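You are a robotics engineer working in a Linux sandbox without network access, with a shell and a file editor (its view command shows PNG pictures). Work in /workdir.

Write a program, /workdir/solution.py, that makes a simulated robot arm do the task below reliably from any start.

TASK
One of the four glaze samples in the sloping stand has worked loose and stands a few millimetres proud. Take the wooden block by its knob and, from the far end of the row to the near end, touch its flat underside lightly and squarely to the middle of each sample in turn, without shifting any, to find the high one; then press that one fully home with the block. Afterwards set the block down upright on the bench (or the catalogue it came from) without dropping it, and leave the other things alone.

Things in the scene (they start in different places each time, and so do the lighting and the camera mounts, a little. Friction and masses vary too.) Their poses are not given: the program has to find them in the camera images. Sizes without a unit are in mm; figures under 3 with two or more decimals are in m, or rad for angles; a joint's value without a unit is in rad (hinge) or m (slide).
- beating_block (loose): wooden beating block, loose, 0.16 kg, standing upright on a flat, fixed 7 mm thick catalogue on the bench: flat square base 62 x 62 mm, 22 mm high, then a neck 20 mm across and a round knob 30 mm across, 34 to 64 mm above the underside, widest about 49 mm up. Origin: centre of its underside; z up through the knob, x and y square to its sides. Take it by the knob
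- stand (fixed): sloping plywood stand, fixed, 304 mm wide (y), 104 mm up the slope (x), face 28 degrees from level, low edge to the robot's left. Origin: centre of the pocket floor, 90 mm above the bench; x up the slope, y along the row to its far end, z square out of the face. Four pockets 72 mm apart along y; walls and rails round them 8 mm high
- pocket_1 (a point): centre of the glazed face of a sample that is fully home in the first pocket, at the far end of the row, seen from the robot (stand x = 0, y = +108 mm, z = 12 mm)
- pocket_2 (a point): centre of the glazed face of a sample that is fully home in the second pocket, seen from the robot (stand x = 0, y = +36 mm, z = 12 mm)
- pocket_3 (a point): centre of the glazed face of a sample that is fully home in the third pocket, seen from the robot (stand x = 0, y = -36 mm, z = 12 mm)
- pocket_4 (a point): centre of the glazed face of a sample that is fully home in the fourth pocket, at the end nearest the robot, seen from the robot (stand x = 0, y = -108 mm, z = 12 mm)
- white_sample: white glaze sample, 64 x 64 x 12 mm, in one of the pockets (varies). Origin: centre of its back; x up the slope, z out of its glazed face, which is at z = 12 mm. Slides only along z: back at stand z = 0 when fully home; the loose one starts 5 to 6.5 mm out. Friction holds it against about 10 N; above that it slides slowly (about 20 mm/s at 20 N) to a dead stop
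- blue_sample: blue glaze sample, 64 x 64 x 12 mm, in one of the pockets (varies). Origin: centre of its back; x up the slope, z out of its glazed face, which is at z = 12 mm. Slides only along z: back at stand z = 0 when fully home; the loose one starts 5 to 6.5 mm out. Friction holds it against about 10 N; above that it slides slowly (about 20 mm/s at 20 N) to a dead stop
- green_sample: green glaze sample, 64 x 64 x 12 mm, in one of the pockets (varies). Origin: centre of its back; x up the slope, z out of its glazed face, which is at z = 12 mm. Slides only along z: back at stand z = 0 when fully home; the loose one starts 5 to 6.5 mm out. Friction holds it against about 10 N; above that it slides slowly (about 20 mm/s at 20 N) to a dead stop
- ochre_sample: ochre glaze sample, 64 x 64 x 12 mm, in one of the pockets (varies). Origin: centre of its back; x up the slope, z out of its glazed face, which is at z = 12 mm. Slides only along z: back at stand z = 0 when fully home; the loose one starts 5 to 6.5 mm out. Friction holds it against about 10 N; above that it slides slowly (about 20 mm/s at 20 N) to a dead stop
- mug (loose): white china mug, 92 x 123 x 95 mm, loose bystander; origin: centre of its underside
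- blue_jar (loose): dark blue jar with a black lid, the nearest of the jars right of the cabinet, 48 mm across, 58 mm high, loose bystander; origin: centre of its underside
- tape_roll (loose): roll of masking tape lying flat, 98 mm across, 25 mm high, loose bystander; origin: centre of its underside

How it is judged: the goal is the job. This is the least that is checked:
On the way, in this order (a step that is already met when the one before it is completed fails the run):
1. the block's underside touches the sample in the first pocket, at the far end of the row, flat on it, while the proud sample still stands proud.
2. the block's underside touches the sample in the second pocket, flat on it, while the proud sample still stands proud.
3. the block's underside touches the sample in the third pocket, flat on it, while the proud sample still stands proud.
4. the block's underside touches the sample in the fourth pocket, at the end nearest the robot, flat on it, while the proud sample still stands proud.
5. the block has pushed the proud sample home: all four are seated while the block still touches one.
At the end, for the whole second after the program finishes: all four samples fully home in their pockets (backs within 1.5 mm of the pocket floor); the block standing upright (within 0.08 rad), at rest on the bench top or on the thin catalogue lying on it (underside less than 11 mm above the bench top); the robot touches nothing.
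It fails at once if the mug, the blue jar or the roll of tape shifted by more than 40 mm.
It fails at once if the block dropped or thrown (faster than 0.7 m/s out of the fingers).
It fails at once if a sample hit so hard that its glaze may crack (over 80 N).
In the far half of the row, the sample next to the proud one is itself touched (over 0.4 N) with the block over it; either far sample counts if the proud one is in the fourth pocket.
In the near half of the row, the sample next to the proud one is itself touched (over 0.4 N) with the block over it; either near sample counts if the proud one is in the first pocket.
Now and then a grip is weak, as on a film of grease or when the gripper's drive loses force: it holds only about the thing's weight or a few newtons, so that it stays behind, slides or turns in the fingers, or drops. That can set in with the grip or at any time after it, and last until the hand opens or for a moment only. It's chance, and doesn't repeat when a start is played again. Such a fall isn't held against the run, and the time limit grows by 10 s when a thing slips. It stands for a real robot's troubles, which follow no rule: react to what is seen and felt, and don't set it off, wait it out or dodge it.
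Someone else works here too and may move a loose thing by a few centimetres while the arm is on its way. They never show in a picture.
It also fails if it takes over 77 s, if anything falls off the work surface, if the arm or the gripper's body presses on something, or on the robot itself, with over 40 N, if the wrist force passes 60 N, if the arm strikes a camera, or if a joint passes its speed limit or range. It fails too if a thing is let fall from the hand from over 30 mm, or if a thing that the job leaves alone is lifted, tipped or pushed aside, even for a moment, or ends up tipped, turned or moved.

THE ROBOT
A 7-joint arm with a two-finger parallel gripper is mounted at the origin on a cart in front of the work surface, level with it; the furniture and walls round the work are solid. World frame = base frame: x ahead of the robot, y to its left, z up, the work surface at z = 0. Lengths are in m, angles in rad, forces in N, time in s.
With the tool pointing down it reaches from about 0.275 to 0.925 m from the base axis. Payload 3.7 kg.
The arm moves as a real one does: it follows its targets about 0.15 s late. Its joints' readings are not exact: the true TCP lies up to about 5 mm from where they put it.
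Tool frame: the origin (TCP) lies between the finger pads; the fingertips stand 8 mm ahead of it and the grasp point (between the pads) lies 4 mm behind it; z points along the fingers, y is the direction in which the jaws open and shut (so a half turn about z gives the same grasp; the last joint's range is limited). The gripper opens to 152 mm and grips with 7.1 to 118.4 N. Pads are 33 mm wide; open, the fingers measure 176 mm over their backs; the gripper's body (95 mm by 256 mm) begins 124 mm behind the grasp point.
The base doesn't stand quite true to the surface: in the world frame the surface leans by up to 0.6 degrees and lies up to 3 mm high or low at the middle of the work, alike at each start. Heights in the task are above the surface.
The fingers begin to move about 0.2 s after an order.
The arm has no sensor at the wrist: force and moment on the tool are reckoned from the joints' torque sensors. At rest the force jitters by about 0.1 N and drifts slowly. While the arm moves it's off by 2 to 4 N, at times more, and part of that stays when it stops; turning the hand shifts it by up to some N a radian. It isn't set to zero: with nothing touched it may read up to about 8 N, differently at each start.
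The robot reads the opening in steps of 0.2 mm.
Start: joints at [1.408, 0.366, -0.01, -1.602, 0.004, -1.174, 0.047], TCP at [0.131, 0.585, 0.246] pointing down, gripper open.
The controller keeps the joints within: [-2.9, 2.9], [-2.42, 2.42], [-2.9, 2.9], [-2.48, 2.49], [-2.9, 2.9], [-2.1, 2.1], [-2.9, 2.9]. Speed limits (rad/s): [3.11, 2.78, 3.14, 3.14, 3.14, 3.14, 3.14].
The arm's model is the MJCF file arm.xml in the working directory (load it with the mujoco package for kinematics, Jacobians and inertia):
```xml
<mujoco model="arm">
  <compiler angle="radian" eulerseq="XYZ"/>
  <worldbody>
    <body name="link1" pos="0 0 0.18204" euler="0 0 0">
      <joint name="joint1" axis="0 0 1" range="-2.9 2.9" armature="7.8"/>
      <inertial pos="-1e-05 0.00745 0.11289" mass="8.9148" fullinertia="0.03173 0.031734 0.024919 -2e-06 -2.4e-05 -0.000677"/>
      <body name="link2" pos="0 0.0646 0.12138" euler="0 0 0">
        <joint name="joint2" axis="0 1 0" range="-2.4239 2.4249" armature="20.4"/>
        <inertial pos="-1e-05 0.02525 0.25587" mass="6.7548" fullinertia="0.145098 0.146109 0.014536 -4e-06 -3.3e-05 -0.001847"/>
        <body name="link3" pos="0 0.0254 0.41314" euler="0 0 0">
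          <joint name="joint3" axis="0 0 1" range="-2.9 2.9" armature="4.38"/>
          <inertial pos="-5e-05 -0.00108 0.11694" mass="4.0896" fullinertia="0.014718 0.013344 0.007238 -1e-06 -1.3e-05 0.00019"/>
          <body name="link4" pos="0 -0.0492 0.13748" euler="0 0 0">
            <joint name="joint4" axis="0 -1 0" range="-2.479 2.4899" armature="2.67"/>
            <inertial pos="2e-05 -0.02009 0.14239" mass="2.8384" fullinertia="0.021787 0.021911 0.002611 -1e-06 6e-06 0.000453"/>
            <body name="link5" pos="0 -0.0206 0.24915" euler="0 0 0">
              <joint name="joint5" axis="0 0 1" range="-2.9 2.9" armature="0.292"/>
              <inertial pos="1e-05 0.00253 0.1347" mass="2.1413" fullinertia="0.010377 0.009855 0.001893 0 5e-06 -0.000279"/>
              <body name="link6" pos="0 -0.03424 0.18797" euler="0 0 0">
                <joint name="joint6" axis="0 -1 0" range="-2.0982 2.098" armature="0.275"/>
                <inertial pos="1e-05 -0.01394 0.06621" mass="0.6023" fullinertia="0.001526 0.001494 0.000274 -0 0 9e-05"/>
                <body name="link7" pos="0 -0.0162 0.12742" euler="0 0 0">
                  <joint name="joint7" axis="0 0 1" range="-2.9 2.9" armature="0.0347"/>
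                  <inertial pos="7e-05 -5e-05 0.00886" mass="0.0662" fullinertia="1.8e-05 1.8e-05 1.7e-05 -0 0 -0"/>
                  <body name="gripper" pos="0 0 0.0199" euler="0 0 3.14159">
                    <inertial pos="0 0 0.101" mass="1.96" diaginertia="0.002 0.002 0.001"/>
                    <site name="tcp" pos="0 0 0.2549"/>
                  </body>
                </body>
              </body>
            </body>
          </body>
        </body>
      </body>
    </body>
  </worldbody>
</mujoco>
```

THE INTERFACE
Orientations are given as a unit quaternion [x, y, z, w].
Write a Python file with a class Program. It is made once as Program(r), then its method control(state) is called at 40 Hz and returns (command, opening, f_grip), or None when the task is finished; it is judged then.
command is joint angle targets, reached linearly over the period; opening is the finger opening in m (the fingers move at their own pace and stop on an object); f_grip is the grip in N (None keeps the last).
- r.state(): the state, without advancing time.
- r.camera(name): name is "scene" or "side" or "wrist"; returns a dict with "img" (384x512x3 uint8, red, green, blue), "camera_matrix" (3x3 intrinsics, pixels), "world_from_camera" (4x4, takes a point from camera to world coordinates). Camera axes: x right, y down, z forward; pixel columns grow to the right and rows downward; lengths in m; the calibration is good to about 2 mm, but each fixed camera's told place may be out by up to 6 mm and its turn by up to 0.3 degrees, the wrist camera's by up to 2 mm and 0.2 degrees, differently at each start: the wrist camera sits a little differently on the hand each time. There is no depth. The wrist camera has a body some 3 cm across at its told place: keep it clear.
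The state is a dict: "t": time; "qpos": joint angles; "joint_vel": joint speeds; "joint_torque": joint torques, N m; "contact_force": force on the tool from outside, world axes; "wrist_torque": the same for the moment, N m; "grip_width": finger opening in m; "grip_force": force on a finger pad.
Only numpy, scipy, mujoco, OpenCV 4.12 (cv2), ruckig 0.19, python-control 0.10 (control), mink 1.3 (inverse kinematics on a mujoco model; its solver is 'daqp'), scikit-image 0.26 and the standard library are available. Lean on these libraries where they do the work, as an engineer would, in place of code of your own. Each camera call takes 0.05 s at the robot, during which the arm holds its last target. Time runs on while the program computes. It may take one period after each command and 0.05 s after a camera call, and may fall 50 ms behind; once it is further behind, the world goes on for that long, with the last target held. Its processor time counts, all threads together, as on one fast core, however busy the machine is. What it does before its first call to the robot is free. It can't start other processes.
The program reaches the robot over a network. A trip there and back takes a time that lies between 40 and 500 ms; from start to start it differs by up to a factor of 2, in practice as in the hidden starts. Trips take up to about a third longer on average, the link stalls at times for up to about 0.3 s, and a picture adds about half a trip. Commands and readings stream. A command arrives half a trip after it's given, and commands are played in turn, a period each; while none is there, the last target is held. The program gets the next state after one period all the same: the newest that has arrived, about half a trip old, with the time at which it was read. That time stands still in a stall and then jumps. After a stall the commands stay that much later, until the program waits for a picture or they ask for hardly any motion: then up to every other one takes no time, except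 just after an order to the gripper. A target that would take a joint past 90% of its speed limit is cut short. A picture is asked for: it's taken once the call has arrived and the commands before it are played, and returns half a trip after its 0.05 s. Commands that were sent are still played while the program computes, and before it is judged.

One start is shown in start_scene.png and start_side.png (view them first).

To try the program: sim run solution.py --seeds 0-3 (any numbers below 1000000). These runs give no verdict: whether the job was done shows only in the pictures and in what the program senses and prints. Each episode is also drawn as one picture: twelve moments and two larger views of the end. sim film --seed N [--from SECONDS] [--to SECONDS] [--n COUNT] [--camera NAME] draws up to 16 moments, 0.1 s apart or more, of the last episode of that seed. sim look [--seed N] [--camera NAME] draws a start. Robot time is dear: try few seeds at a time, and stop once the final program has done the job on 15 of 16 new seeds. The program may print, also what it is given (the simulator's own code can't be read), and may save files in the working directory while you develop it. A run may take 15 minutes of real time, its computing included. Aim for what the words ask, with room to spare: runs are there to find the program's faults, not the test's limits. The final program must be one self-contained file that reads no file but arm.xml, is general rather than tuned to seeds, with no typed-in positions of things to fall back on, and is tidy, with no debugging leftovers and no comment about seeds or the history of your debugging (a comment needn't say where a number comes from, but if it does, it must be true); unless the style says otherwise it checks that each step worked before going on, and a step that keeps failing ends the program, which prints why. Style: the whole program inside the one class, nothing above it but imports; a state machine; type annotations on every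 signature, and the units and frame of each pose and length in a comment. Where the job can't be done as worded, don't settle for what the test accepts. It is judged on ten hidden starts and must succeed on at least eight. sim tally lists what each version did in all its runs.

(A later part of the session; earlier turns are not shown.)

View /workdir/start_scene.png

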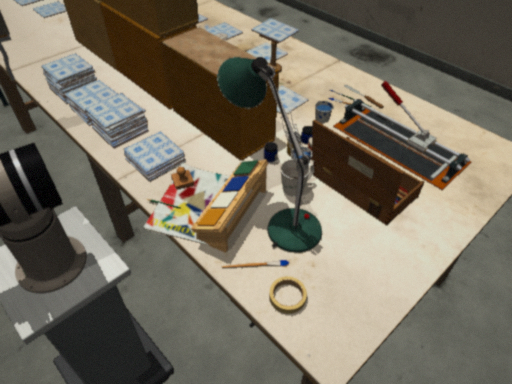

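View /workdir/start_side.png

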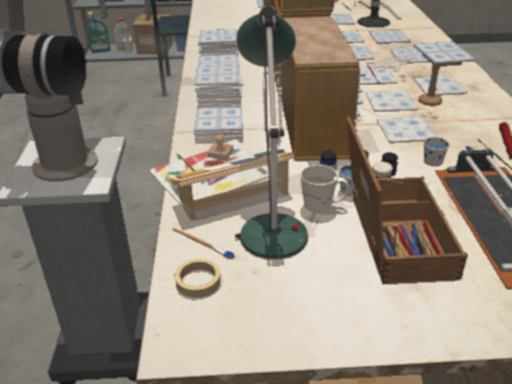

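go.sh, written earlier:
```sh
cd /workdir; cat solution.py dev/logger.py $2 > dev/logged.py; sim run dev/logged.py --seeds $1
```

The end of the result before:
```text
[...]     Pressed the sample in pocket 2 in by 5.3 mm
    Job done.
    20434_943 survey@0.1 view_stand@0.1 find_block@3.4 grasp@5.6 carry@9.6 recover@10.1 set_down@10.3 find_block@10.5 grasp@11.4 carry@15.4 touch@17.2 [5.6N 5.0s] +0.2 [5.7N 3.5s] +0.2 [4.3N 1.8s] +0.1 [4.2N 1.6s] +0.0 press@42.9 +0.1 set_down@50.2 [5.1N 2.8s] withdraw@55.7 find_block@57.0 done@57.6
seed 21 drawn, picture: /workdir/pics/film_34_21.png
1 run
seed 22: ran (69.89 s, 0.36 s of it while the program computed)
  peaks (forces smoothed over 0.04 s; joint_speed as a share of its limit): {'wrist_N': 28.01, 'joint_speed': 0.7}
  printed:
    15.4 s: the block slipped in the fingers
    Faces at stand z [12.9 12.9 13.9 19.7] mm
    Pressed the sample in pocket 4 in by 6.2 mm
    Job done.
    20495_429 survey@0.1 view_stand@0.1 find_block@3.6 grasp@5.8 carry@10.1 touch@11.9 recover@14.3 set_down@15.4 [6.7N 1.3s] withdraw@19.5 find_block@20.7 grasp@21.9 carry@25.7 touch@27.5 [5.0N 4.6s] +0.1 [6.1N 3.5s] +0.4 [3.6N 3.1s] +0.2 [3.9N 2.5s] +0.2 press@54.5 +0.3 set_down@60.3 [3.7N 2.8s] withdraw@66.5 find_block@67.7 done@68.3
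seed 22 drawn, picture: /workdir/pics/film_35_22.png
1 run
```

```bash
cd /workdir; sed "s/WHEN/(s.state=='touch' and st['t']>14)/;s/did<6/did<40/" dev/drop.py > dev/d1.py; bash dev/go.sh 9 dev/d1.py; awk 'length>100{print FILENAME": "FNR": "length}' solution.py; cat solution.py | sed -n 1,430p
```

View /workdir/pics/film_35_22.png

```text
seed 9: ran (21.95 s, 0.42 s of it while the program computed)
  peaks (forces smoothed over 0.04 s; joint_speed as a share of its limit): {'wrist_N': 3.12, 'joint_speed': 0.48}; upsets: ['beating_block was moved 22 mm at 4.3 s']
  printed:
    15.3 s: the block slipped in the fingers
    16.8 s: the block was lost from the fingers
    18.2 s: the block is not seen standing upright
    19.6 s: the block is not seen standing upright
    20.0 s: the block is not seen standing upright
    20.3 s: the block is not seen standing upright
    Gave up: the block is not seen standing upright.
    20709_120 survey@0.1 view_stand@0.1 find_block@3.4 grasp@5.4 carry@9.4 touch@11.2 recover@14.3 set_down@15.3 recover@15.5 find_block@16.8 done@20.3
seed 9 drawn, picture: /workdir/pics/film_36_9.png
1 run
solution.py: 818: 105
import itertools
from collections import Counter, deque
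from typing import Any, Callable, Generator, Optional, Sequence

import cv2
import mink
import mujoco
import numpy as np
import ruckig
from scipy.interpolate import CubicSpline
from scipy.optimize import least_squares, nnls
from scipy.spatial.transform import Rotation


class Program:
    """Find the proud glaze sample by touch with the beating block, and press it home.

    A state machine: each state is a generator that yields once per control period and
    returns the name of the next state.

        survey -> view_stand -> find_block -> grasp -> carry -> touch (x4) -> press
               -> set_down -> withdraw -> find_block -> done

    If the grip falters, `recover` has the block set down and taken afresh, and the job goes on
    where it left off. A block that has fallen over is not righted.

    Units are m, rad, N and s. A pose is a 4x4 matrix, in the world frame unless its comment
    names another. The stand, block and tool frames are those of the task.
    """

    PERIOD = 0.025  # s
    JOINT_SPEED = np.array([1.0, 1.0, 1.2, 1.2, 1.8, 1.8, 2.2])  # rad/s

    # The stand; lengths in m, stand frame.
    SLOPE = np.radians(28.0)  # rad, face from level
    STAND_HEIGHT = 0.090  # origin above the bench
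    POCKET_Y = (0.108, 0.036, -0.036, -0.108)  # far to near
    PITCH = 0.072
    SAMPLE_HALF = 0.032
    FACE_Z = 0.012  # glazed face of a seated sample
    PROUD_MIN, PROUD_MAX = 0.005, 0.0065

    # The block; lengths in m, block frame.
    BASE_HALF = 0.031
    BASE_HEIGHT = 0.022
    KNOB_Z = 0.049
    KNOB_RADIUS = 0.015
    CATALOGUE = 0.007  # m above the bench

    # The hand holds the round knob turned and leaning back about the jaw axis, which lets the
    # wide gripper body pass between the lamp and the cabinet at the far end of the row.
    HOLD_TURN = np.radians(-40.0)  # rad about block z
    HOLD_LEAN = np.radians(22.0)  # rad about tool y
    # For the near pair the square block gets a quarter turn, or the elbow would fold too far.
    POCKET_TURN = (np.pi / 2, np.pi / 2, 0.0, 0.0)  # rad about stand z
    GRASP_HEADING = np.radians(-30.0)  # rad, preferred heading of tool x on the bench, world
    GRASP_BACK = 0.004  # m, grasp point behind the TCP along tool z
    HOIST = (-0.02, 0.0, 0.105)  # m, world: lift above the stand's low edge, back from the lamp
    ELBOW_OUT = np.array([1.0, 1.15, -1.45, -2.0, 1.3, -0.9, -1.0])  # rad, joint posture
    OPEN_WIDE, OPEN_LOOK, OPEN_NARROW = 0.150, 0.100, 0.048  # m between the pads
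    GRIP = 80.0  # N
    # What each half of the hand hides from the wrist camera: fingertip, finger root, carriage,
    # body. Ranges of x, y and z in m, tool frame, with y counted from the face of the pad.
    HAND_BOXES = (((-0.018, 0.018), (-0.001, 0.014), (-0.050, 0.009)),
                  ((-0.018, 0.018), (0.004, 0.026), (-0.130, -0.035)),
                  ((-0.050, 0.028), (0.010, 0.090), (-0.140, -0.125)),
                  ((-0.050, 0.020), (-0.090, 0.120), (-0.140, -0.125)))

    TOUCH_SPEED, BRISK_SPEED = 0.0015, 0.005  # m/s
    TOUCH_FORCE, SURE_FORCE = 1.7, 2.2  # N, to stop at and to believe; a sample slides at 10 N
    PRESS_FORCE = 22.0  # N
    MAX_TRIES = 3

    def __init__(self, r: Any) -> None:
        self.robot = r
        self.model = mujoco.MjModel.from_xml_path("arm.xml")
        self.target = mink.Configuration(self.model)  # commanded joints
        self.sensed = mink.Configuration(self.model)  # measured joints
        self.tool_task = mink.FrameTask("tcp", "site", position_cost=1.0, orientation_cost=0.3)
        self.elbow_task = mink.PostureTask(self.model, cost=[0, 0.003, 0, 0, 0, 0, 0])
        self.elbow_task.set_target(self.ELBOW_OUT)
        self.limits = [mink.ConfigurationLimit(self.model, min_distance_from_limits=0.04)]
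        cv2.setNumThreads(1)

        self.stand = np.eye(4)  # pose of the stand
        self.block = np.eye(4)  # pose of the block where it last stood
        self.hold = np.eye(4)  # pose of the held block, tool frame
        self.held_view = np.eye(4)  # the same as the wrist camera saw it at the grasp
        self.wood = np.zeros(2)  # the block's colour: log(red/green), log(green/blue)
        self.holding = False
        self.held_width = 0.0  # m between the pads at the grasp
        self.grip_faltered = False
        self.suspect = 0  # pocket that looks proud; it only sets the pace, the touches decide
        self.heights: list[float] = []  # m, stand z of the faces touched so far
        self.pressed = False
        self.failure: Optional[str] = None
        self.tries: Counter = Counter()
        self.opening = self.OPEN_WIDE

        self.reading = r.state()
        self.backlog = 0  # grows while the link stalls, and runs down as the commands catch up
        self.target.update(self.reading["qpos"])
        # Pose of the wrist camera, tool frame; taken now, while the arm is at rest.
        self.mount = np.linalg.inv(self.commanded()) @ r.camera("wrist")["world_from_camera"]
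        self.states = {
            "survey": self.survey, "view_stand": self.view_stand,
            "find_block": self.find_block, "grasp": self.grasp, "carry": self.carry,
            "touch": self.touch, "press": self.press, "set_down": self.set_down,
            "withdraw": self.withdraw, "recover": self.recover,
        }
        self.state = "survey"
        self.running = self.survey()

    def control(self, state: dict) -> Optional[tuple[np.ndarray, float, float]]:
        self.backlog = max(0, self.backlog + (1 if state["t"] <= self.reading["t"] else -1))
        self.reading = state
        self.sensed.update(state["qpos"])
        if self.holding and not self.grip_steady():
            self.grip_faltered = True
            lost = self.state == "set_down" and self.hand_empty()
            if lost or self.state in ("carry", "touch", "press"):
                self.state, self.running = "recover", self.recover()
        while self.state != "done":
            try:
                next(self.running)
                return self.target.q, self.opening, self.GRIP
            except StopIteration as end:
                self.state = end.value
                if self.state != "done":
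                    self.running = self.states[self.state]()
        print(f"Gave up: {self.failure}." if self.failure else "Job done.")
        return None

    def retry(self, why: str, state: str) -> str:
        """Go to `state` for another try, or wind up if the same thing keeps going wrong."""
        self.tries[why] += 1
        print(f"{self.reading['t']:.1f} s: {why}")
        if self.tries[why] <= self.MAX_TRIES:
            return state
        winding_up, self.failure = self.failure is not None, why
        return "set_down" if self.holding and not winding_up else "done"

    # ------------------------------------------------------------------ states

    def survey(self) -> Generator[None, None, str]:
        """Find the stand and the block roughly with the scene camera."""
        yield
        view = self.picture("scene")
        stand = self.search_stand(view)
        if stand is None:
            return self.retry("the stand is not in the scene picture", "survey")
        self.stand = stand
        block = self.spot_block(view)
        if block is None:
            return self.retry("the fixed cameras don't show the block", "survey")
        self.block = block
        return "view_stand"

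    def view_stand(self) -> Generator[None, None, str]:
        """Measure the stand with the wrist camera, from its low side, away from the lamp."""
        lookout = self.pose((-0.030, -0.012, 0.165), "ZXY", (np.pi / 2, np.pi - 0.2, 0))  # stand
        yield from self.swing_to(self.stand @ lookout)
        yield from self.settle()
        view = self.picture("wrist")
        rough = self.search_stand(view)
        fitted = None if rough is None else self.fit_stand(view, rough)
        if fitted is None:
            return self.retry("the samples can't be made out from the wrist", "view_stand")
        self.stand, self.suspect = fitted
        return "find_block"

    def find_block(self) -> Generator[None, None, str]:
        """Measure the standing block with the wrist camera: to take it, or as the last check."""
        self.opening = self.OPEN_LOOK
        yield from self.move(self.backed(self.grasp_pose(self.block), 0.08))
        yield from self.settle()
        view = self.picture("wrist")
        rough = self.search_block(view)[1]
        block = None if rough is None else self.fit_resting_block(view, rough)
        if block is None:
            rough = self.spot_block(self.picture("scene"))
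            self.block = self.block if rough is None else rough
            return self.retry("the block is not seen standing upright", "find_block")
        self.block = block
        return "done" if self.pressed else "grasp"

    def grasp(self) -> Generator[None, None, str]:
        """Check from close by that the block is still there, take its knob and lift it."""
        self.opening = self.OPEN_NARROW
        hand = self.grasp_pose(self.block)
        yield from self.move(self.backed(hand, 0.04))
        yield from self.settle(0.003)
        block = self.fit_resting_block(self.picture("wrist"), self.block)
        if block is None or self.apart(block, self.block)[0] > 0.004:
            return self.retry("the block has been moved", "find_block")
        if (yield from self.move(hand, speed=0.06, guard=15.0)):
            yield from self.settle()
            yield from self.work_fingers(0.0)
            view = self.picture("wrist")
            self.hold = np.linalg.inv(view["tool"]) @ self.block
            self.hold[1, 3] = 0.0  # the jaws centre the knob
            seen = self.fit_resting_block(view, view["tool"] @ self.hold)
            if seen is not None and abs(self.reading["grip_width"] - 2 * self.KNOB_RADIUS) < 0.005:
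                self.held_view = np.linalg.inv(view["tool"]) @ seen
                self.hold[:3, :3] = self.held_view[:3, :3]
                self.held_width = self.reading["grip_width"]
                self.holding = self.grip_steady() and self.apart(seen, self.block)[1] < 0.04
        if not self.holding:
            yield from self.work_fingers(self.OPEN_NARROW)
            yield from self.move(self.backed(hand, 0.06))
            return self.retry("the fingers got no good hold of the knob", "find_block")
        self.grip_faltered = False
        yield from self.move(self.raised(hand, 0.012), speed=0.03)
        yield from self.settle(0.003)
        return "carry" if self.hold_intact() else "recover"

    def carry(self) -> Generator[None, None, str]:
        """Bring the block over the next pocket from the low side, parallel to the samples."""
        pocket = self.next_pocket()
        if not self.over_stand():
            yield from self.move(self.pose(self.HOIST) @ self.grasp_pose(self.block), speed=0.3)
            yield from self.move(self.porch(pocket), speed=0.3)
        return "touch" if len(self.heights) < 4 else "press"

    def touch(self) -> Generator[None, None, str]:
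        """Touch the next sample lightly and note the height of its face."""
        pocket = self.next_pocket()
        yield from self.move(self.over(pocket, self.travel_height()))
        yield from self.settle(0.003)
        if not self.hold_intact():
            return "recover"
        low = self.seated_height() + 0.002  # m, stand z just clear of a seated face
        proud_met = np.ptp(self.heights or [0.0]) > self.PROUD_MIN - 0.001
        drop = 0.001 if proud_met else self.PROUD_MAX + 0.001  # m, from clear of any face to `low`
        brisk = drop if pocket != self.suspect and not proud_met else 0.0
        yield from self.move(self.over(pocket, low + drop), speed=0.03)
        met = yield from self.feel(self.stand[:3, 2], drop + 0.011, brisk)
        height = self.underside()[2]
        yield from self.lift_off(pocket)
        if not self.hold_intact():
            return "recover"
        if not met:
            return self.retry(f"nothing felt in pocket {pocket + 1}", "touch")
        self.heights.append(height)
        if len(self.heights) < 4:
            return "touch"
        print("Faces at stand z", np.round(np.array(self.heights) * 1e3, 1), "mm")
        second, first = np.sort(self.steps())[-2:]
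        if first < 0.003 or first - second < 0.002:
            self.heights.clear()
            return self.retry("no one sample stands out", "touch")
        return "press"

    def press(self) -> Generator[None, None, str]:
        """Press the high sample until it stops dead, and check that it is level with the next."""
        pocket = self.next_pocket()
        yield from self.move(self.over(pocket, self.travel_height()))
        yield from self.settle(0.003)
        if not self.hold_intact():
            return "recover"
        yield from self.move(self.over(pocket, self.heights[pocket] + 0.002), speed=0.03)
        stopped = yield from self.push(self.stand[:3, 2])
        travel = self.heights[pocket] - self.underside()[2]  # m, down stand z
        self.pressed = stopped and travel > min(self.steps()[pocket] - 0.001, self.PROUD_MIN)
        print(f"Pressed the sample in pocket {pocket + 1} in by {travel * 1e3:.1f} mm")
        yield from self.lift_off(pocket)
        if not self.hold_intact():
            return "recover"
        return "set_down" if self.pressed else self.retry("the sample is not home", "press")

    def recover(self) -> Generator[None, None, str]:
        """The grip has faltered: get clear of the samples and see what became of the block."""
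        if self.over_stand():
            rise = max(self.travel_height() + 0.008 - self.underside()[2], 0.0)  # m, stand z
            yield from self.move(self.pose(rise * self.stand[:3, 2]) @ self.commanded(), speed=0.04)
        yield from self.settle(0.003)
        if self.hold_intact():
            self.grip_faltered = False
            return self.retry("the hold was in doubt", "set_down" if self.pressed else "carry")
        if self.hand_empty():
            self.holding = False
            if self.over_stand():
                yield from self.move(self.porch(self.next_pocket()))
            return self.retry("the block was lost from the fingers", "find_block")
        self.grip_faltered = True
        seen = self.search_held_block(self.picture("wrist"))
        if seen is not None:  # to stand the block up, only its tilt in the hand matters
            tilt = Rotation.align_vectors(seen[:3, 2], self.hold[:3, 2])[0].as_rotvec()
            knob = self.pose((0, 0, self.KNOB_Z))  # block frame
            self.hold = self.nudged(self.hold @ knob, np.r_[0, 0, 0, tilt]) @ np.linalg.inv(knob)
        return self.retry("the block slipped in the fingers", "set_down")

    def set_down(self) -> Generator[None, None, str]:
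        """Stand the block where it was taken from, feeling for the surface."""
        hand = self.block @ np.linalg.inv(self.hold)
        if self.over_stand():
            yield from self.move(self.porch(self.next_pocket()), speed=0.3)
        if self.apart(self.commanded(), hand)[0] > 0.03:
            yield from self.move(self.pose(self.HOIST) @ hand, speed=0.3)
        clearance, brisk = (0.012, 0.030) if self.grip_faltered else (0.006, 0.004)  # m, world z
        yield from self.move(self.raised(hand, clearance))
        met = yield from self.feel(np.array([0.0, 0.0, 1.0]), 0.030, brisk)
        if not met:
            return self.retry("the bench was not felt under the block", "set_down")
        self.holding = False
        return "withdraw"

    def withdraw(self) -> Generator[None, None, str]:
        """Let go of the block and draw the hand clear."""
        yield from self.work_fingers(self.OPEN_NARROW)
        if self.reading["grip_width"] < self.OPEN_NARROW - 0.005:
            return self.retry("the fingers did not open", "withdraw")
        yield from self.move(self.backed(self.commanded(), 0.06))
        return "done" if self.failure else "find_block"

    # ------------------------------------------------------------------ the job's geometry

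    def steps(self) -> np.ndarray:
        """Height (m, stand z) of each face over its partner, touched at the same hand turn."""
        heights = np.array(self.heights)
        return heights - heights[[1, 0, 3, 2]]

    def next_pocket(self) -> int:
        """Index of the pocket to touch next or, once all are touched, of the one to press."""
        return len(self.heights) if len(self.heights) < 4 else int(np.argmax(self.steps()))

    def seated_height(self) -> float:
        """Stand z (m) that a seated face may reach, going by the pictures and the touches."""
        return min([self.FACE_Z + 0.0025] + self.heights)

    def travel_height(self) -> float:
        """Stand z (m) at which the block's underside moves along the row."""
        return self.seated_height() + self.PROUD_MAX + 0.009

    def underside(self) -> np.ndarray:
        """Middle of the held block's underside (m, stand frame)."""
        return (np.linalg.inv(self.stand) @ self.tool() @ self.hold)[:3, 3]

    def over_stand(self) -> bool:
        """Whether the held block is in over the stand's low edge."""
        return self.underside()[0] > -0.09

    def over(self, pocket: int, height: float) -> np.ndarray:
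        """Tool pose with the block square over a pocket, its underside at stand z `height`."""
        block = self.pose((0, self.POCKET_Y[pocket], height), "z", self.POCKET_TURN[pocket])
        return self.stand @ block @ np.linalg.inv(self.hold)

    def porch(self, pocket: int) -> np.ndarray:
        """Tool pose with the block off the stand's low edge, on the way to or from a pocket."""
        place = (-0.075, np.clip(self.POCKET_Y[pocket], -0.036, 0.072), 0.045)  # m, stand frame
        block = self.pose(place, "z", self.POCKET_TURN[pocket])
        return self.stand @ block @ np.linalg.inv(self.hold)

    def grasp_pose(self, block: np.ndarray) -> np.ndarray:
        """Tool pose that takes the knob of a block with the given pose."""
        knob = self.pose((0, 0, self.KNOB_Z), "ZXY", (self.HOLD_TURN, np.pi, self.HOLD_LEAN))
        return block @ knob @ self.pose((0, 0, self.GRASP_BACK))

    def hand_empty(self) -> bool:
        """Whether the closed fingers have met with nothing between them."""
        return self.reading["grip_width"] < 0.010

    def grip_steady(self) -> bool:
        """Whether the fingers bear as hard as ordered, as far apart as at the grasp."""
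        return (self.reading["grip_force"] > 0.5 * self.GRIP
                and abs(self.reading["grip_width"] - self.held_width) < 0.0007)

    def hold_intact(self) -> bool:
        """Whether the block, by feel and by sight, sits in the hand as it was taken."""
        if not self.grip_steady():
            return False
        seen, agreement = self.fit_held_block(self.picture("wrist"), self.held_view, (2, 3))
        shift, turn = self.apart(seen, self.held_view)
        return agreement > 0.5 and shift < 0.004 and turn < 0.06

    # ------------------------------------------------------------------ motion

    @staticmethod
    def pose(position: Sequence[float], axes: str = "z", angles: Any = 0.0) -> np.ndarray:
        """Pose from a position (m) and Euler angles (rad), in the caller's frame."""
        pose = np.eye(4)
        pose[:3, :3] = Rotation.from_euler(axes, angles).as_matrix()
        pose[:3, 3] = position
        return pose

    @staticmethod
    def nudged(pose: np.ndarray, step: np.ndarray) -> np.ndarray:
        """`pose` shifted by step[:3] (m) and turned in place by step[3:] (rad), parent axes."""
        result = pose.copy()
        result[:3, :3] = cv2.Rodrigues(step[3:])[0] @ pose[:3, :3]
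        result[:3, 3] += step[:3]
        return result

    @staticmethod
    def step_between(start: np.ndarray, goal: np.ndarray) -> np.ndarray:
        """The step that `nudged` needs to take one pose to the other."""
        turn = Rotation.from_matrix(goal[:3, :3] @ start[:3, :3].T).as_rotvec()
        return np.r_[goal[:3, 3] - start[:3, 3], turn]

    def apart(self, one: np.ndarray, other: np.ndarray) -> tuple[float, float]:
        """Distance (m) and angle (rad) between two poses in the same frame."""
        step = self.step_between(one, other)
        return float(np.linalg.norm(step[:3])), float(np.linalg.norm(step[3:]))

    def raised(self, pose: np.ndarray, height: float) -> np.ndarray:
        """`pose` moved up world z by `height` (m)."""
        return self.pose((0, 0, height)) @ pose

    def backed(self, hand: np.ndarray, distance: float) -> np.ndarray:
        """A tool pose drawn back along its own z by `distance` (m)."""
        return hand @ self.pose((0, 0, -distance))

    def tool(self) -> np.ndarray:
        """Measured pose of the tool."""
        return self.sensed.get_transform_frame_to_world("tcp", "site").as_matrix()

    def commanded(self) -> np.ndarray:
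        """Commanded pose of the tool."""
        return self.target.get_transform_frame_to_world("tcp", "site").as_matrix()

    def solve(self, joints: mink.Configuration, goal: np.ndarray, rounds: int = 2,
              elbow_out: bool = True) -> None:
        """Step `joints` towards a tool pose."""
        self.tool_task.set_target(mink.SE3.from_matrix(goal))
        tasks = [self.tool_task, self.elbow_task] if elbow_out else [self.tool_task]
        for _ in range(rounds):
            step = mink.solve_ik(joints, tasks, 1.0, "daqp", damping=1e-7, limits=self.limits)
            joints.integrate_inplace(step, 0.3 / max(np.abs(step).max(), 0.3))

    def follow(self, path: np.ndarray, least: float, guard: float) -> Generator[None, None, bool]:
```

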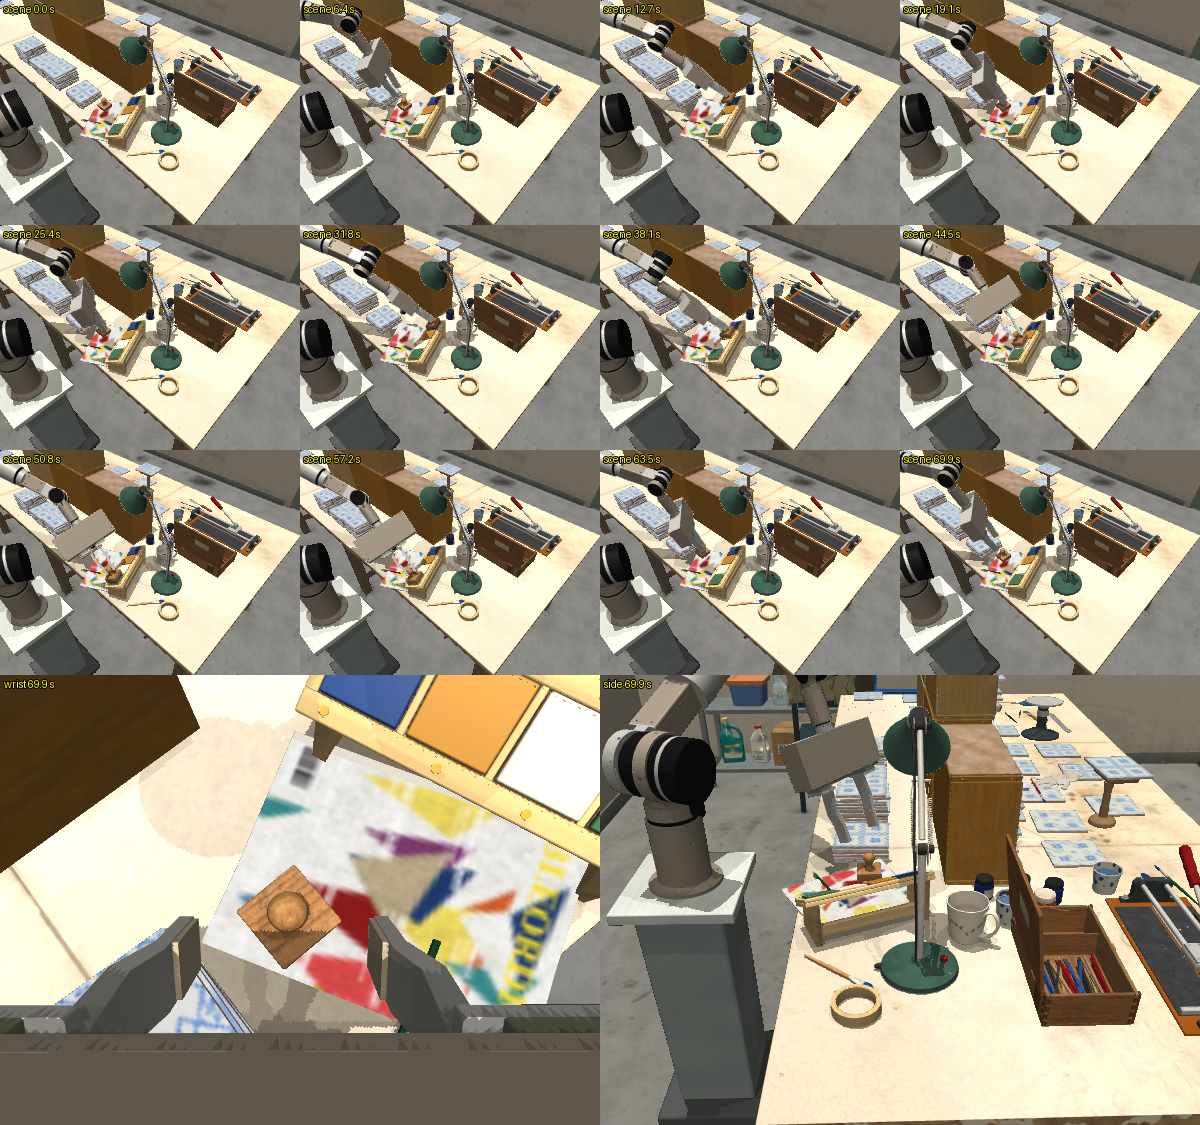

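```bash
cd /workdir; PYTHONPATH=dev python - <<'E'
from ed import Ed
e=Ed()
e('''        pocket = self.next_pocket()
        if not self.over_stand():
            yield from self.move(self.pose(self.HOIST) @ self.grasp_pose(self.block), speed=0.3)
            yield from self.move(self.porch(pocket), speed=0.3)
''','''        if not self.over_stand():
            yield from self.move(self.pose(self.HOIST) @ self.grasp_pose(self.block), speed=0.3)
        if self.underside()[0] < -self.SAMPLE_HALF:
            yield from self.move(self.porch(self.next_pocket()), speed=0.3)
''')
e("Bring the block over the next pocket from the low side, parallel","Bring the block to the low side of the stand, parallel")
e('''        fitted = None if rough is None else self.fit_stand(view, rough)
''','''        fitted = self.fit_stand(view, self.stand if rough is None else rough)
''')
e('''        lookout = self.pose((-0.030, -0.012, 0.165), "ZXY", (np.pi / 2, np.pi - 0.2, 0))  # stand
''','''        # Tool pose (m, rad), stand frame, from which the whole row shows between the fingers.
        lookout = self.pose((-0.030, -0.012, 0.165), "ZXY", (np.pi / 2, np.pi - 0.2, 0))
''')
e("spread, (10, 5), lambda","spread, (16, 10, 5), lambda")
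e('''            return self.dashes(corners[cv2.convexHull(pixels, clockwise=True, returnPoints=False)[:, 0]])''','''            hull = cv2.convexHull(pixels, clockwise=True, returnPoints=False)
            return self.dashes(corners[hull[:, 0]])''')
e("0.005, 0.005, 0.05)\n","0.005, 0.005, 0.05)  # m and rad, stand frame\n")
e("0.1, 0.1, 0.1)\n","0.1, 0.1, 0.1)  # m and rad, block frame\n")
e("        block, agreement = self.fit_block(view, rough, (0.01, 0.01, 0.001, 0.001, 0.001, 0.2))","        spread = (0.01, 0.01, 0.001, 0.001, 0.001, 0.2)  # m and rad, block frame\n        block, agreement = self.fit_block(view, rough, spread)")
e("        hand = self.grasp_pose(self.block)\n","        hand = self.grasp_pose(self.block)  # tool pose, world\n")
e("        hand = self.block @ np.linalg.inv(self.hold)\n","        hand = self.block @ np.linalg.inv(self.hold)  # tool pose, world\n")
e("        self.heights.append(height)","        self.heights.append(float(height))")
e("        height = self.underside()[2]\n","        height = self.underside()[2]  # m, stand z\n")
e.save()
E
cat > dev/aug.py <<'E'
from centre import *
seen=set()
for f in sorted(glob.glob('dev/logs/*.pkl'),key=os.path.getmtime)[::-1]:
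  D=pickle.load(open(f,'rb'));key=tuple((D['stand'][:2,3]*500).round())
  if key in seen: continue
  seen.add(key);o=[]
  for g in (1,.55,1.3):
    A=lambda v:view(dict(v,img=np.clip(v['img']*float(g),0,255).astype('uint8')))
    v=[v for v in D['V'] if v['state']=='view_stand'][0];w=A(v);R0=p.search_stand(w);S=p.fit_stand(w,v['stand'] if R0 is None else R0);S2=p.fit_stand(w,v['stand'])
    p.stand=D['stand'];v=[v for v in D['V'] if v['state']=='find_block'][0];w=A(v);sc,b=p.search_block(w);ag.clear();b=None if b is None else p.fit_resting_block(w,b);a=ag[0] if ag else 0
    H=[]
    for x in D['V']:
      if x['state'] in('touch','press') and x['name']=='wrist' and x['holding']:
        p.wood=x['wood'];h,k=p.fit_held_block(A(x),x['held_view'],(2,3));H.append((-k,*np.array(p.apart(h,x['held_view']))*[1e3,57]))
    e=lambda S:'None' if S is None else '%.1f/p%d'%(p.apart(S[0],D['stand'])[0]*1e3,S[1]+1)
    o.append(('!' if R0 is None else '')+e(S)+' '+e(S2)+' b%.2f/%.2f '%(sc,a)+('%.2f %.1f %.1f'%tuple(abs(np.max(H,0))) if H else '-'*12))
  print(f[9:-4].ljust(9),' | '.join(o))
E
python dev/aug.py
```

```text
20709_120 0.0/p4 0.0/p4 b0.89/0.85 0.98 1.2 0.6 | 0.0/p4 0.0/p4 b0.89/0.84 0.97 1.2 0.6 | 0.0/p4 0.0/p4 b0.89/0.85 0.98 1.2 0.6
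20495_429 0.0/p4 0.1/p4 b0.93/0.82 0.94 1.8 1.1 | 0.0/p4 0.1/p4 b0.93/0.82 0.94 1.7 1.1 | 0.0/p4 0.0/p4 b0.93/0.82 0.94 1.8 1.1
20434_943 0.0/p2 0.0/p2 b0.92/0.93 0.90 1.6 0.8 | 0.1/p2 0.1/p2 b0.92/0.93 0.93 1.6 0.8 | 0.1/p2 0.1/p2 b0.92/0.93 0.90 1.4 0.7
20357_484 0.0/p2 0.1/p2 b0.92/0.91 0.92 1.4 0.9 | 0.0/p2 0.1/p2 b0.92/0.91 0.87 1.5 0.9 | 0.0/p2 0.1/p2 b0.92/0.90 0.93 1.4 0.9
20357_275 0.0/p2 0.0/p2 b0.91/0.87 0.79 2.0 2.2 | 0.1/p2 0.0/p2 b0.91/0.86 0.64 1.8 1.9 | 0.0/p2 0.0/p2 b0.91/0.87 0.90 2.0 2.2
20357_087 0.0/p2 0.0/p2 b0.94/0.90 0.95 0.8 0.8 | 0.0/p2 0.1/p2 b0.94/0.90 0.96 0.9 0.8 | 0.0/p2 0.1/p2 b0.94/0.90 0.95 0.8 0.8
20357_452 0.0/p2 0.0/p2 b0.92/0.85 0.90 1.6 1.9 | 0.0/p2 0.1/p2 b0.92/0.85 0.89 1.6 2.0 | 0.0/p2 0.0/p2 b0.92/0.85 0.81 1.8 2.2
20105_439 0.0/p2 0.0/p2 b0.94/0.91 0.94 0.8 0.8 | 0.0/p2 0.0/p2 b0.94/0.91 0.93 0.9 0.7 | 0.0/p2 0.0/p2 b0.94/0.91 0.94 0.8 0.8
20082_880 0.0/p1 0.0/p1 b0.94/0.79 0.87 2.5 1.9 | 0.0/p1 0.0/p1 b0.94/0.79 0.76 2.5 1.9 | 0.0/p1 0.0/p1 b0.94/0.79 0.83 2.5 1.8
20089_093 0.0/p3 0.1/p3 b0.92/0.79 0.90 1.7 1.8 | 0.0/p3 0.1/p3 b0.92/0.79 0.89 1.8 1.8 | 0.1/p3 0.1/p3 b0.92/0.79 0.95 1.7 1.7
20024_875 0.0/p4 0.0/p4 b0.90/0.85 0.80 1.8 1.9 | 0.0/p4 0.0/p4 b0.90/0.85 0.70 2.2 1.9 | 0.0/p4 0.0/p4 b0.90/0.85 0.80 1.7 1.7
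19980_310 0.0/p1 0.1/p1 b0.95/0.87 ------------ | 0.0/p1 0.1/p1 b0.94/0.88 ------------ | 0.1/p1 0.1/p1 b0.95/0.87 ------------
19980_823 0.0/p2 0.0/p2 b0.91/0.82 ------------ | 0.0/p2 0.0/p2 b0.91/0.82 ------------ | 0.0/p2 0.0/p2 b0.91/0.82 ------------
19980_989 0.0/p1 0.1/p1 b0.93/0.80 ------------ | 0.0/p1 0.1/p1 b0.93/0.80 ------------ | 0.1/p1 0.0/p1 b0.93/0.80 ------------
19826629  0.0/p2 0.1/p2 b0.95/0.85 0.90 1.6 1.9 | 0.1/p2 0.0/p2 b0.95/0.85 0.90 1.6 1.9 | 0.1/p2 0.1/p2 b0.95/0.85 0.91 1.6 1.9
19826560  0.0/p4 0.0/p4 b0.92/0.84 0.91 2.2 1.3 | 0.1/p4 0.0/p4 b0.92/0.84 0.91 2.3 1.4 | 0.0/p4 0.0/p4 b0.92/0.84 0.91 2.2 1.3
19826513  0.0/p4 0.0/p4 b0.93/0.84 0.88 1.9 1.3 | 0.0/p4 0.0/p4 b0.93/0.84 0.87 1.9 1.5 | 0.0/p4 0.0/p4 b0.93/0.84 0.88 1.8 1.2
19416974  0.0/p4 0.0/p4 b0.89/0.88 0.87 1.8 1.9 | 0.0/p4 0.0/p4 b0.90/0.88 0.85 1.7 1.0 | 0.2/p4 0.1/p4 b0.88/0.88 0.84 1.8 1.9
19348612  0.0/p4 0.0/p4 b0.94/0.88 0.88 1.9 1.2 | 0.0/p4 0.0/p4 b0.94/0.88 0.88 1.7 1.1 | 0.0/p4 0.0/p4 b0.94/0.88 0.88 1.9 1.2
19347390  0.0/p1 0.1/p1 b0.92/0.89 0.89 2.0 1.6 | 0.0/p1 0.1/p1 b0.92/0.89 0.88 1.9 1.6 | 0.1/p1 0.0/p1 b0.92/0.89 0.86 2.1 1.7
18994209  0.0/p4 0.1/p4 b0.93/0.82 0.89 1.5 1.2 | 0.0/p4 0.1/p4 b0.93/0.83 0.89 1.6 1.1 | 0.0/p4 0.0/p4 b0.93/0.81 0.89 1.4 1.1
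18994225  0.0/p4 0.1/p4 b0.94/0.84 0.96 1.7 1.6 | 0.0/p4 0.1/p4 b0.94/0.83 0.96 1.6 1.6 | 0.0/p4 0.1/p4 b0.94/0.84 0.95 1.8 1.6
```

```bash
cd /workdir; sim run solution.py --seeds 100-107 | tee dev/final1.txt
```

```text
seed 100: ran (55.33 s, 0.11 s of it while the program computed)
  peaks (forces smoothed over 0.04 s; joint_speed as a share of its limit): {'wrist_N': 28.04, 'joint_speed': 0.7}
  printed:
    Faces at stand z [12.3 18.4 13.2 13.2] mm
    Pressed the sample in pocket 2 in by 6.6 mm
    Job done.
seed 101: ran (56.3 s, 0.12 s of it while the program computed)
  peaks (forces smoothed over 0.04 s; joint_speed as a share of its limit): {'wrist_N': 23.2, 'joint_speed': 0.7}
  printed:
    Faces at stand z [18.  12.2 12.6 12.4] mm
    Pressed the sample in pocket 1 in by 5.7 mm
    Job done.
seed 102: ran (51.93 s, 0.11 s of it while the program computed)
  peaks (forces smoothed over 0.04 s; joint_speed as a share of its limit): {'wrist_N': 22.3, 'joint_speed': 0.7}; upsets: ['beating_block was moved 26 mm at 2.2 s']
  printed:
    Faces at stand z [14.  14.  20.  15.2] mm
    Pressed the sample in pocket 3 in by 5.4 mm
    Job done.
seed 103: ran (54.94 s, 0.07 s of it while the program computed)
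  peaks (forces smoothed over 0.04 s; joint_speed as a share of its limit): {'wrist_N': 26.81, 'joint_speed': 0.7}; upsets: ['beating_block was moved 18 mm at 2.4 s']
  printed:
    Faces at stand z [11.9 17.4 13.  13.3] mm
    Pressed the sample in pocket 2 in by 5.8 mm
    Job done.
seed 104: ran (61.21 s, 0.11 s of it while the program computed)
  peaks (forces smoothed over 0.04 s; joint_speed as a share of its limit): {'wrist_N': 23.21, 'joint_speed': 0.7}
  printed:
    9.8 s: the fingers got no good hold of the knob
    Faces at stand z [18.1 12.8 13.5 13.5] mm
    Pressed the sample in pocket 1 in by 5.3 mm
    Job done.
seed 105: ran (52.32 s, 0.11 s of it while the program computed)
  peaks (forces smoothed over 0.04 s; joint_speed as a share of its limit): {'wrist_N': 25.37, 'joint_speed': 0.7}; upsets: ['beating_block was moved 29 mm at 4.1 s']
  printed:
    Faces at stand z [11.3 11.8 13.1 19.3] mm
    Pressed the sample in pocket 4 in by 5.8 mm
    Job done.
seed 106: ran (54.7 s, 0.11 s of it while the program computed)
  peaks (forces smoothed over 0.04 s; joint_speed as a share of its limit): {'wrist_N': 21.93, 'joint_speed': 0.7}
  printed:
    Faces at stand z [18.1 12.7 13.8 13.7] mm
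    Pressed the sample in pocket 1 in by 5.3 mm
    Job done.
seed 107: ran (53.61 s, 0.11 s of it while the program computed)
  peaks (forces smoothed over 0.04 s; joint_speed as a share of its limit): {'wrist_N': 29.44, 'joint_speed': 0.7}
  printed:
    Faces at stand z [12.9 18.6 14.3 14.8] mm
    Pressed the sample in pocket 2 in by 5.6 mm
    Job done.
seed 100 drawn, picture: /workdir/pics/film_44_100.png
seed 101 drawn, picture: /workdir/pics/film_44_101.png
seed 102 drawn, picture: /workdir/pics/film_44_102.png
seed 103 drawn, picture: /workdir/pics/film_44_103.png
seed 104 drawn, picture: /workdir/pics/film_44_104.png
seed 105 drawn, picture: /workdir/pics/film_44_105.png
seed 106 drawn, picture: /workdir/pics/film_44_106.png
seed 107 drawn, picture: /workdir/pics/film_44_107.png
8 run
```

```bash
cd /workdir; sim run solution.py --seeds 108-115 | tee dev/final2.txt | grep -v drawn; sim tally; python -c "
import cv2,numpy as np,glob
I=[cv2.resize(cv2.imread(glob.glob(f'pics/film_*_{s}.png')[0])[675:,:600],(440,330),interpolation=cv2.INTER_AREA) for s in range(100,116)]
cv2.imwrite('/tmp/a.png',np.vstack([np.hstack(I[i:i+4]) for i in range(0,16,4)]))"
```

View /tmp/a.png

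```text
seed 108: ran (65.74 s, 0.27 s of it while the program computed)
  peaks (forces smoothed over 0.04 s; joint_speed as a share of its limit): {'wrist_N': 21.77, 'joint_speed': 0.7}; upsets: ['beating_block was moved 27 mm at 2.1 s']
  printed:
    11.2 s: the block slipped in the fingers
    Faces at stand z [13.7 13.6 20.8 14.6] mm
    Pressed the sample in pocket 3 in by 6.9 mm
    Job done.
seed 109: ran (54.03 s, 0.06 s of it while the program computed)
  peaks (forces smoothed over 0.04 s; joint_speed as a share of its limit): {'wrist_N': 24.01, 'joint_speed': 0.7}
  printed:
    Faces at stand z [12.4 18.4 13.  12.9] mm
    Pressed the sample in pocket 2 in by 6.4 mm
    Job done.
seed 110: ran (53.8 s, 0.11 s of it while the program computed)
  peaks (forces smoothed over 0.04 s; joint_speed as a share of its limit): {'wrist_N': 29.06, 'joint_speed': 0.7}
  printed:
    Faces at stand z [12.7 19.  13.6 13.9] mm
    Pressed the sample in pocket 2 in by 6.5 mm
    Job done.
seed 111: ran (53.69 s, 0.11 s of it while the program computed)
  peaks (forces smoothed over 0.04 s; joint_speed as a share of its limit): {'wrist_N': 20.32, 'joint_speed': 0.7}
  printed:
    Faces at stand z [12.  17.9 13.3 13.6] mm
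    Pressed the sample in pocket 2 in by 5.9 mm
    Job done.
seed 112: ran (55.58 s, 0.11 s of it while the program computed)
  peaks (forces smoothed over 0.04 s; joint_speed as a share of its limit): {'wrist_N': 21.07, 'joint_speed': 0.7}
  printed:
    Faces at stand z [18.6 12.5 13.1 13.2] mm
    Pressed the sample in pocket 1 in by 6.3 mm
    Job done.
seed 113: ran (54.03 s, 0.11 s of it while the program computed)
  peaks (forces smoothed over 0.04 s; joint_speed as a share of its limit): {'wrist_N': 24.3, 'joint_speed': 0.7}
  printed:
    Faces at stand z [12.5 12.4 18.7 13.5] mm
    Pressed the sample in pocket 3 in by 5.8 mm
    Job done.
seed 114: ran (58.33 s, 0.16 s of it while the program computed)
  peaks (forces smoothed over 0.04 s; joint_speed as a share of its limit): {'wrist_N': 21.93, 'joint_speed': 0.7}
  printed:
    9.6 s: the fingers got no good hold of the knob
    Faces at stand z [18.9 13.8 14.9 15.2] mm
    Pressed the sample in pocket 1 in by 5.4 mm
    Job done.
seed 115: ran (51.59 s, 0.11 s of it while the program computed)
  peaks (forces smoothed over 0.04 s; joint_speed as a share of its limit): {'wrist_N': 23.87, 'joint_speed': 0.7}
  printed:
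    Faces at stand z [14.9 20.1 15.2 15.2] mm
    Pressed the sample in pocket 2 in by 5.6 mm
    Job done.
8 run
versions 1-2: 2 runs
version 3, dev/logged.py: 1 runs, on seeds 1; peak wrist force 79 N, highest fall 0 mm, largest shift of a thing to be left alone 0 mm
version 4, dev/logged.py: 1 runs, on seeds 1; peak wrist force 13 N, highest fall 0 mm, largest shift of a thing to be left alone 0 mm
version 5, dev/logged.py: 3 runs, on seeds 1-3; peak wrist force 31 N, highest fall 0 mm, largest shift of a thing to be left alone 0 mm
version 6, dev/logged.py: 6 runs, on seeds 3-8; peak wrist force 34 N, highest fall 0 mm, largest shift of a thing to be left alone 0 mm
version 7, dev/logged.py: 4 runs, on seeds 4-7; peak wrist force 31 N, highest fall 0 mm, largest shift of a thing to be left alone 0 mm
version 8, dev/logged.py: 4 runs, on seeds 9-12; peak wrist force 4 N, highest fall 560 mm, largest shift of a thing to be left alone 0 mm
version 9, dev/logged.py: 8 runs, on seeds 13-20; peak wrist force 26 N, highest fall 0 mm, largest shift of a thing to be left alone 0 mm
version 10, dev/logged.py: 4 runs, on seeds 14-17; peak wrist force 25 N, highest fall 0 mm, largest shift of a thing to be left alone 0 mm
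version 11, dev/logged.py: 1 runs, on seeds 21; peak wrist force 28 N, highest fall 6 mm, largest shift of a thing to be left alone 0 mm
version 12, dev/logged.py: 1 runs, on seeds 22; peak wrist force 28 N, highest fall 0 mm, largest shift of a thing to be left alone 0 mm
version 13, dev/logged.py: 1 runs, on seeds 9; peak wrist force 3 N, highest fall 22 mm, largest shift of a thing to be left alone 0 mm
version 14, solution.py as it stands: 16 runs, on seeds 100-115; peak wrist force 29 N, highest fall 0 mm, largest shift of a thing to be left alone 0 mm
```

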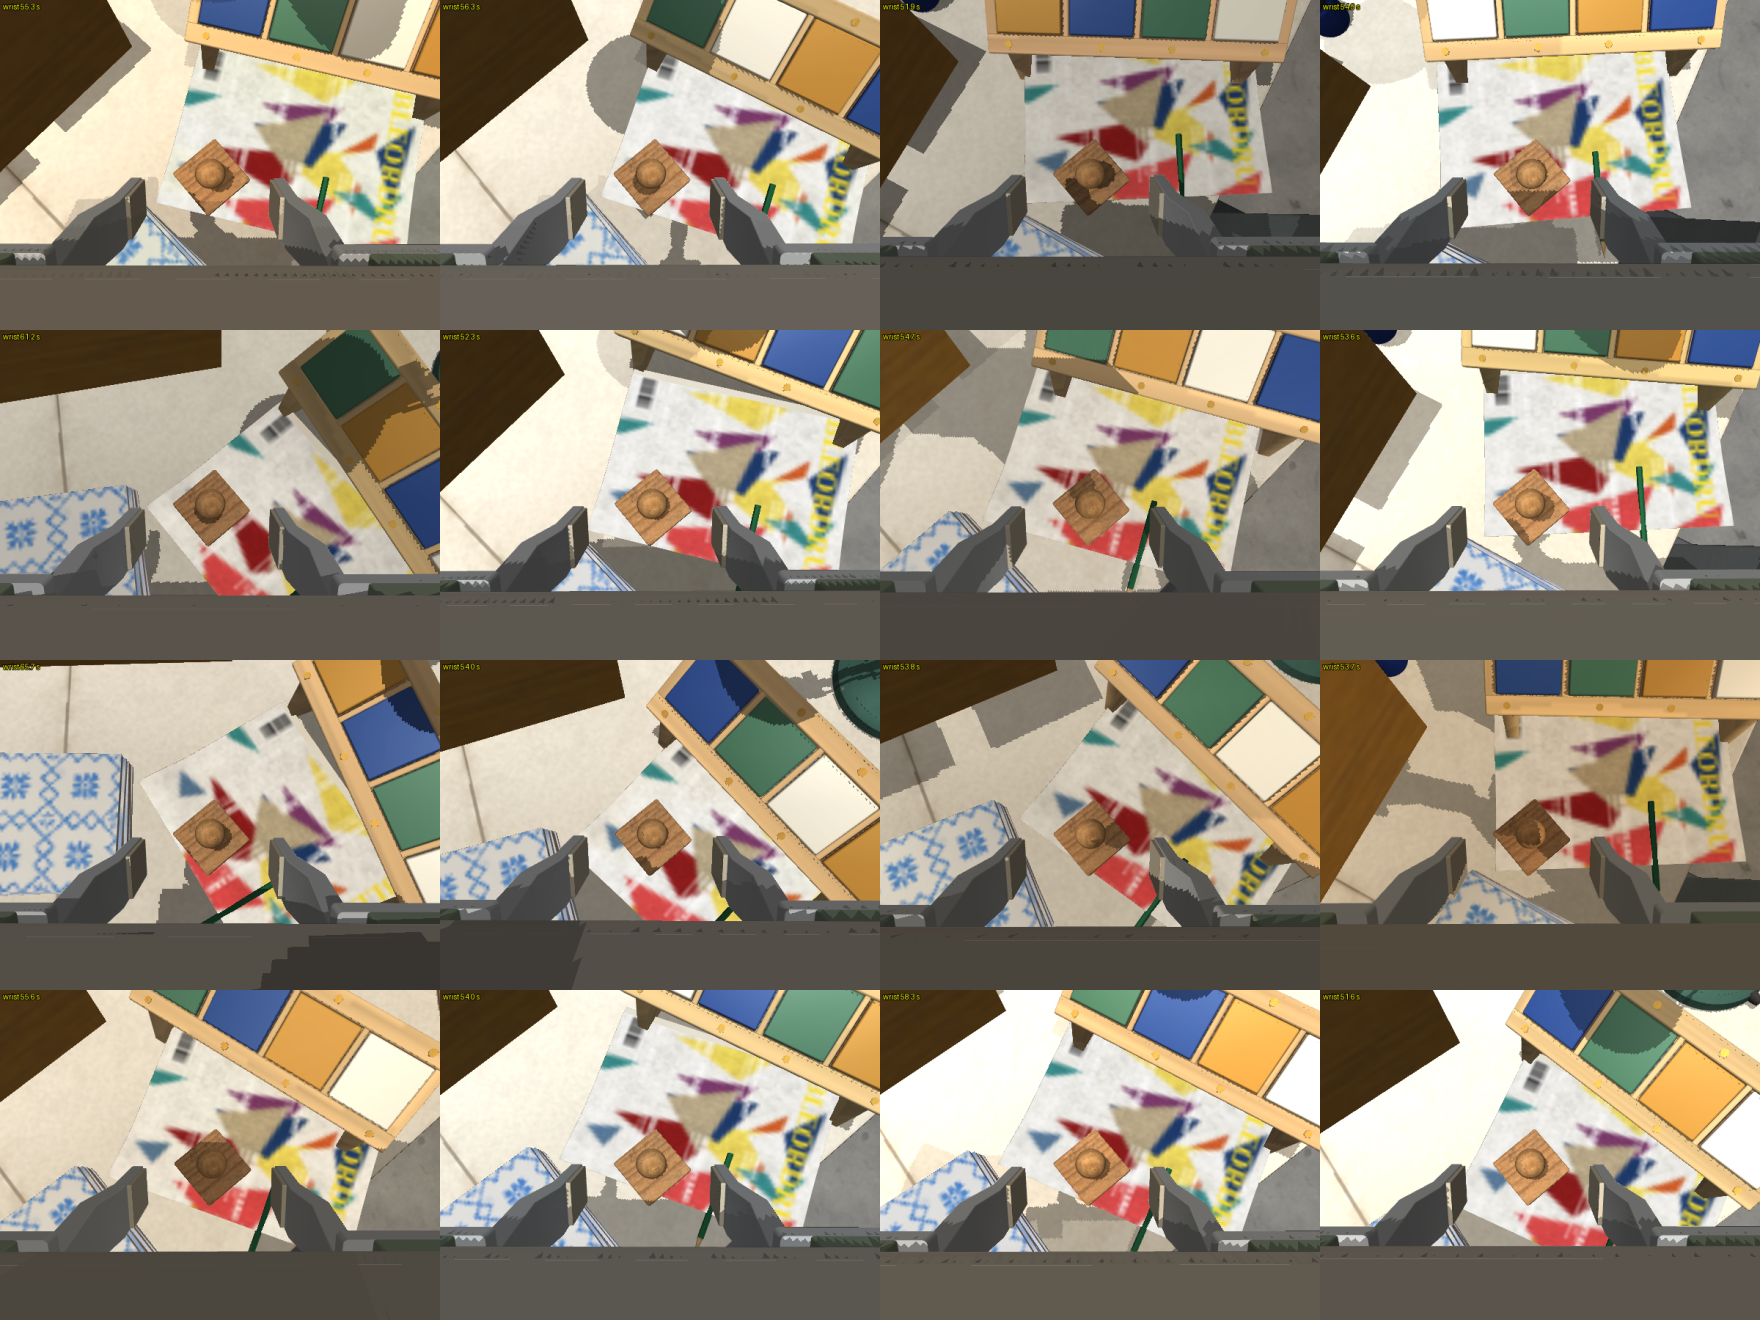

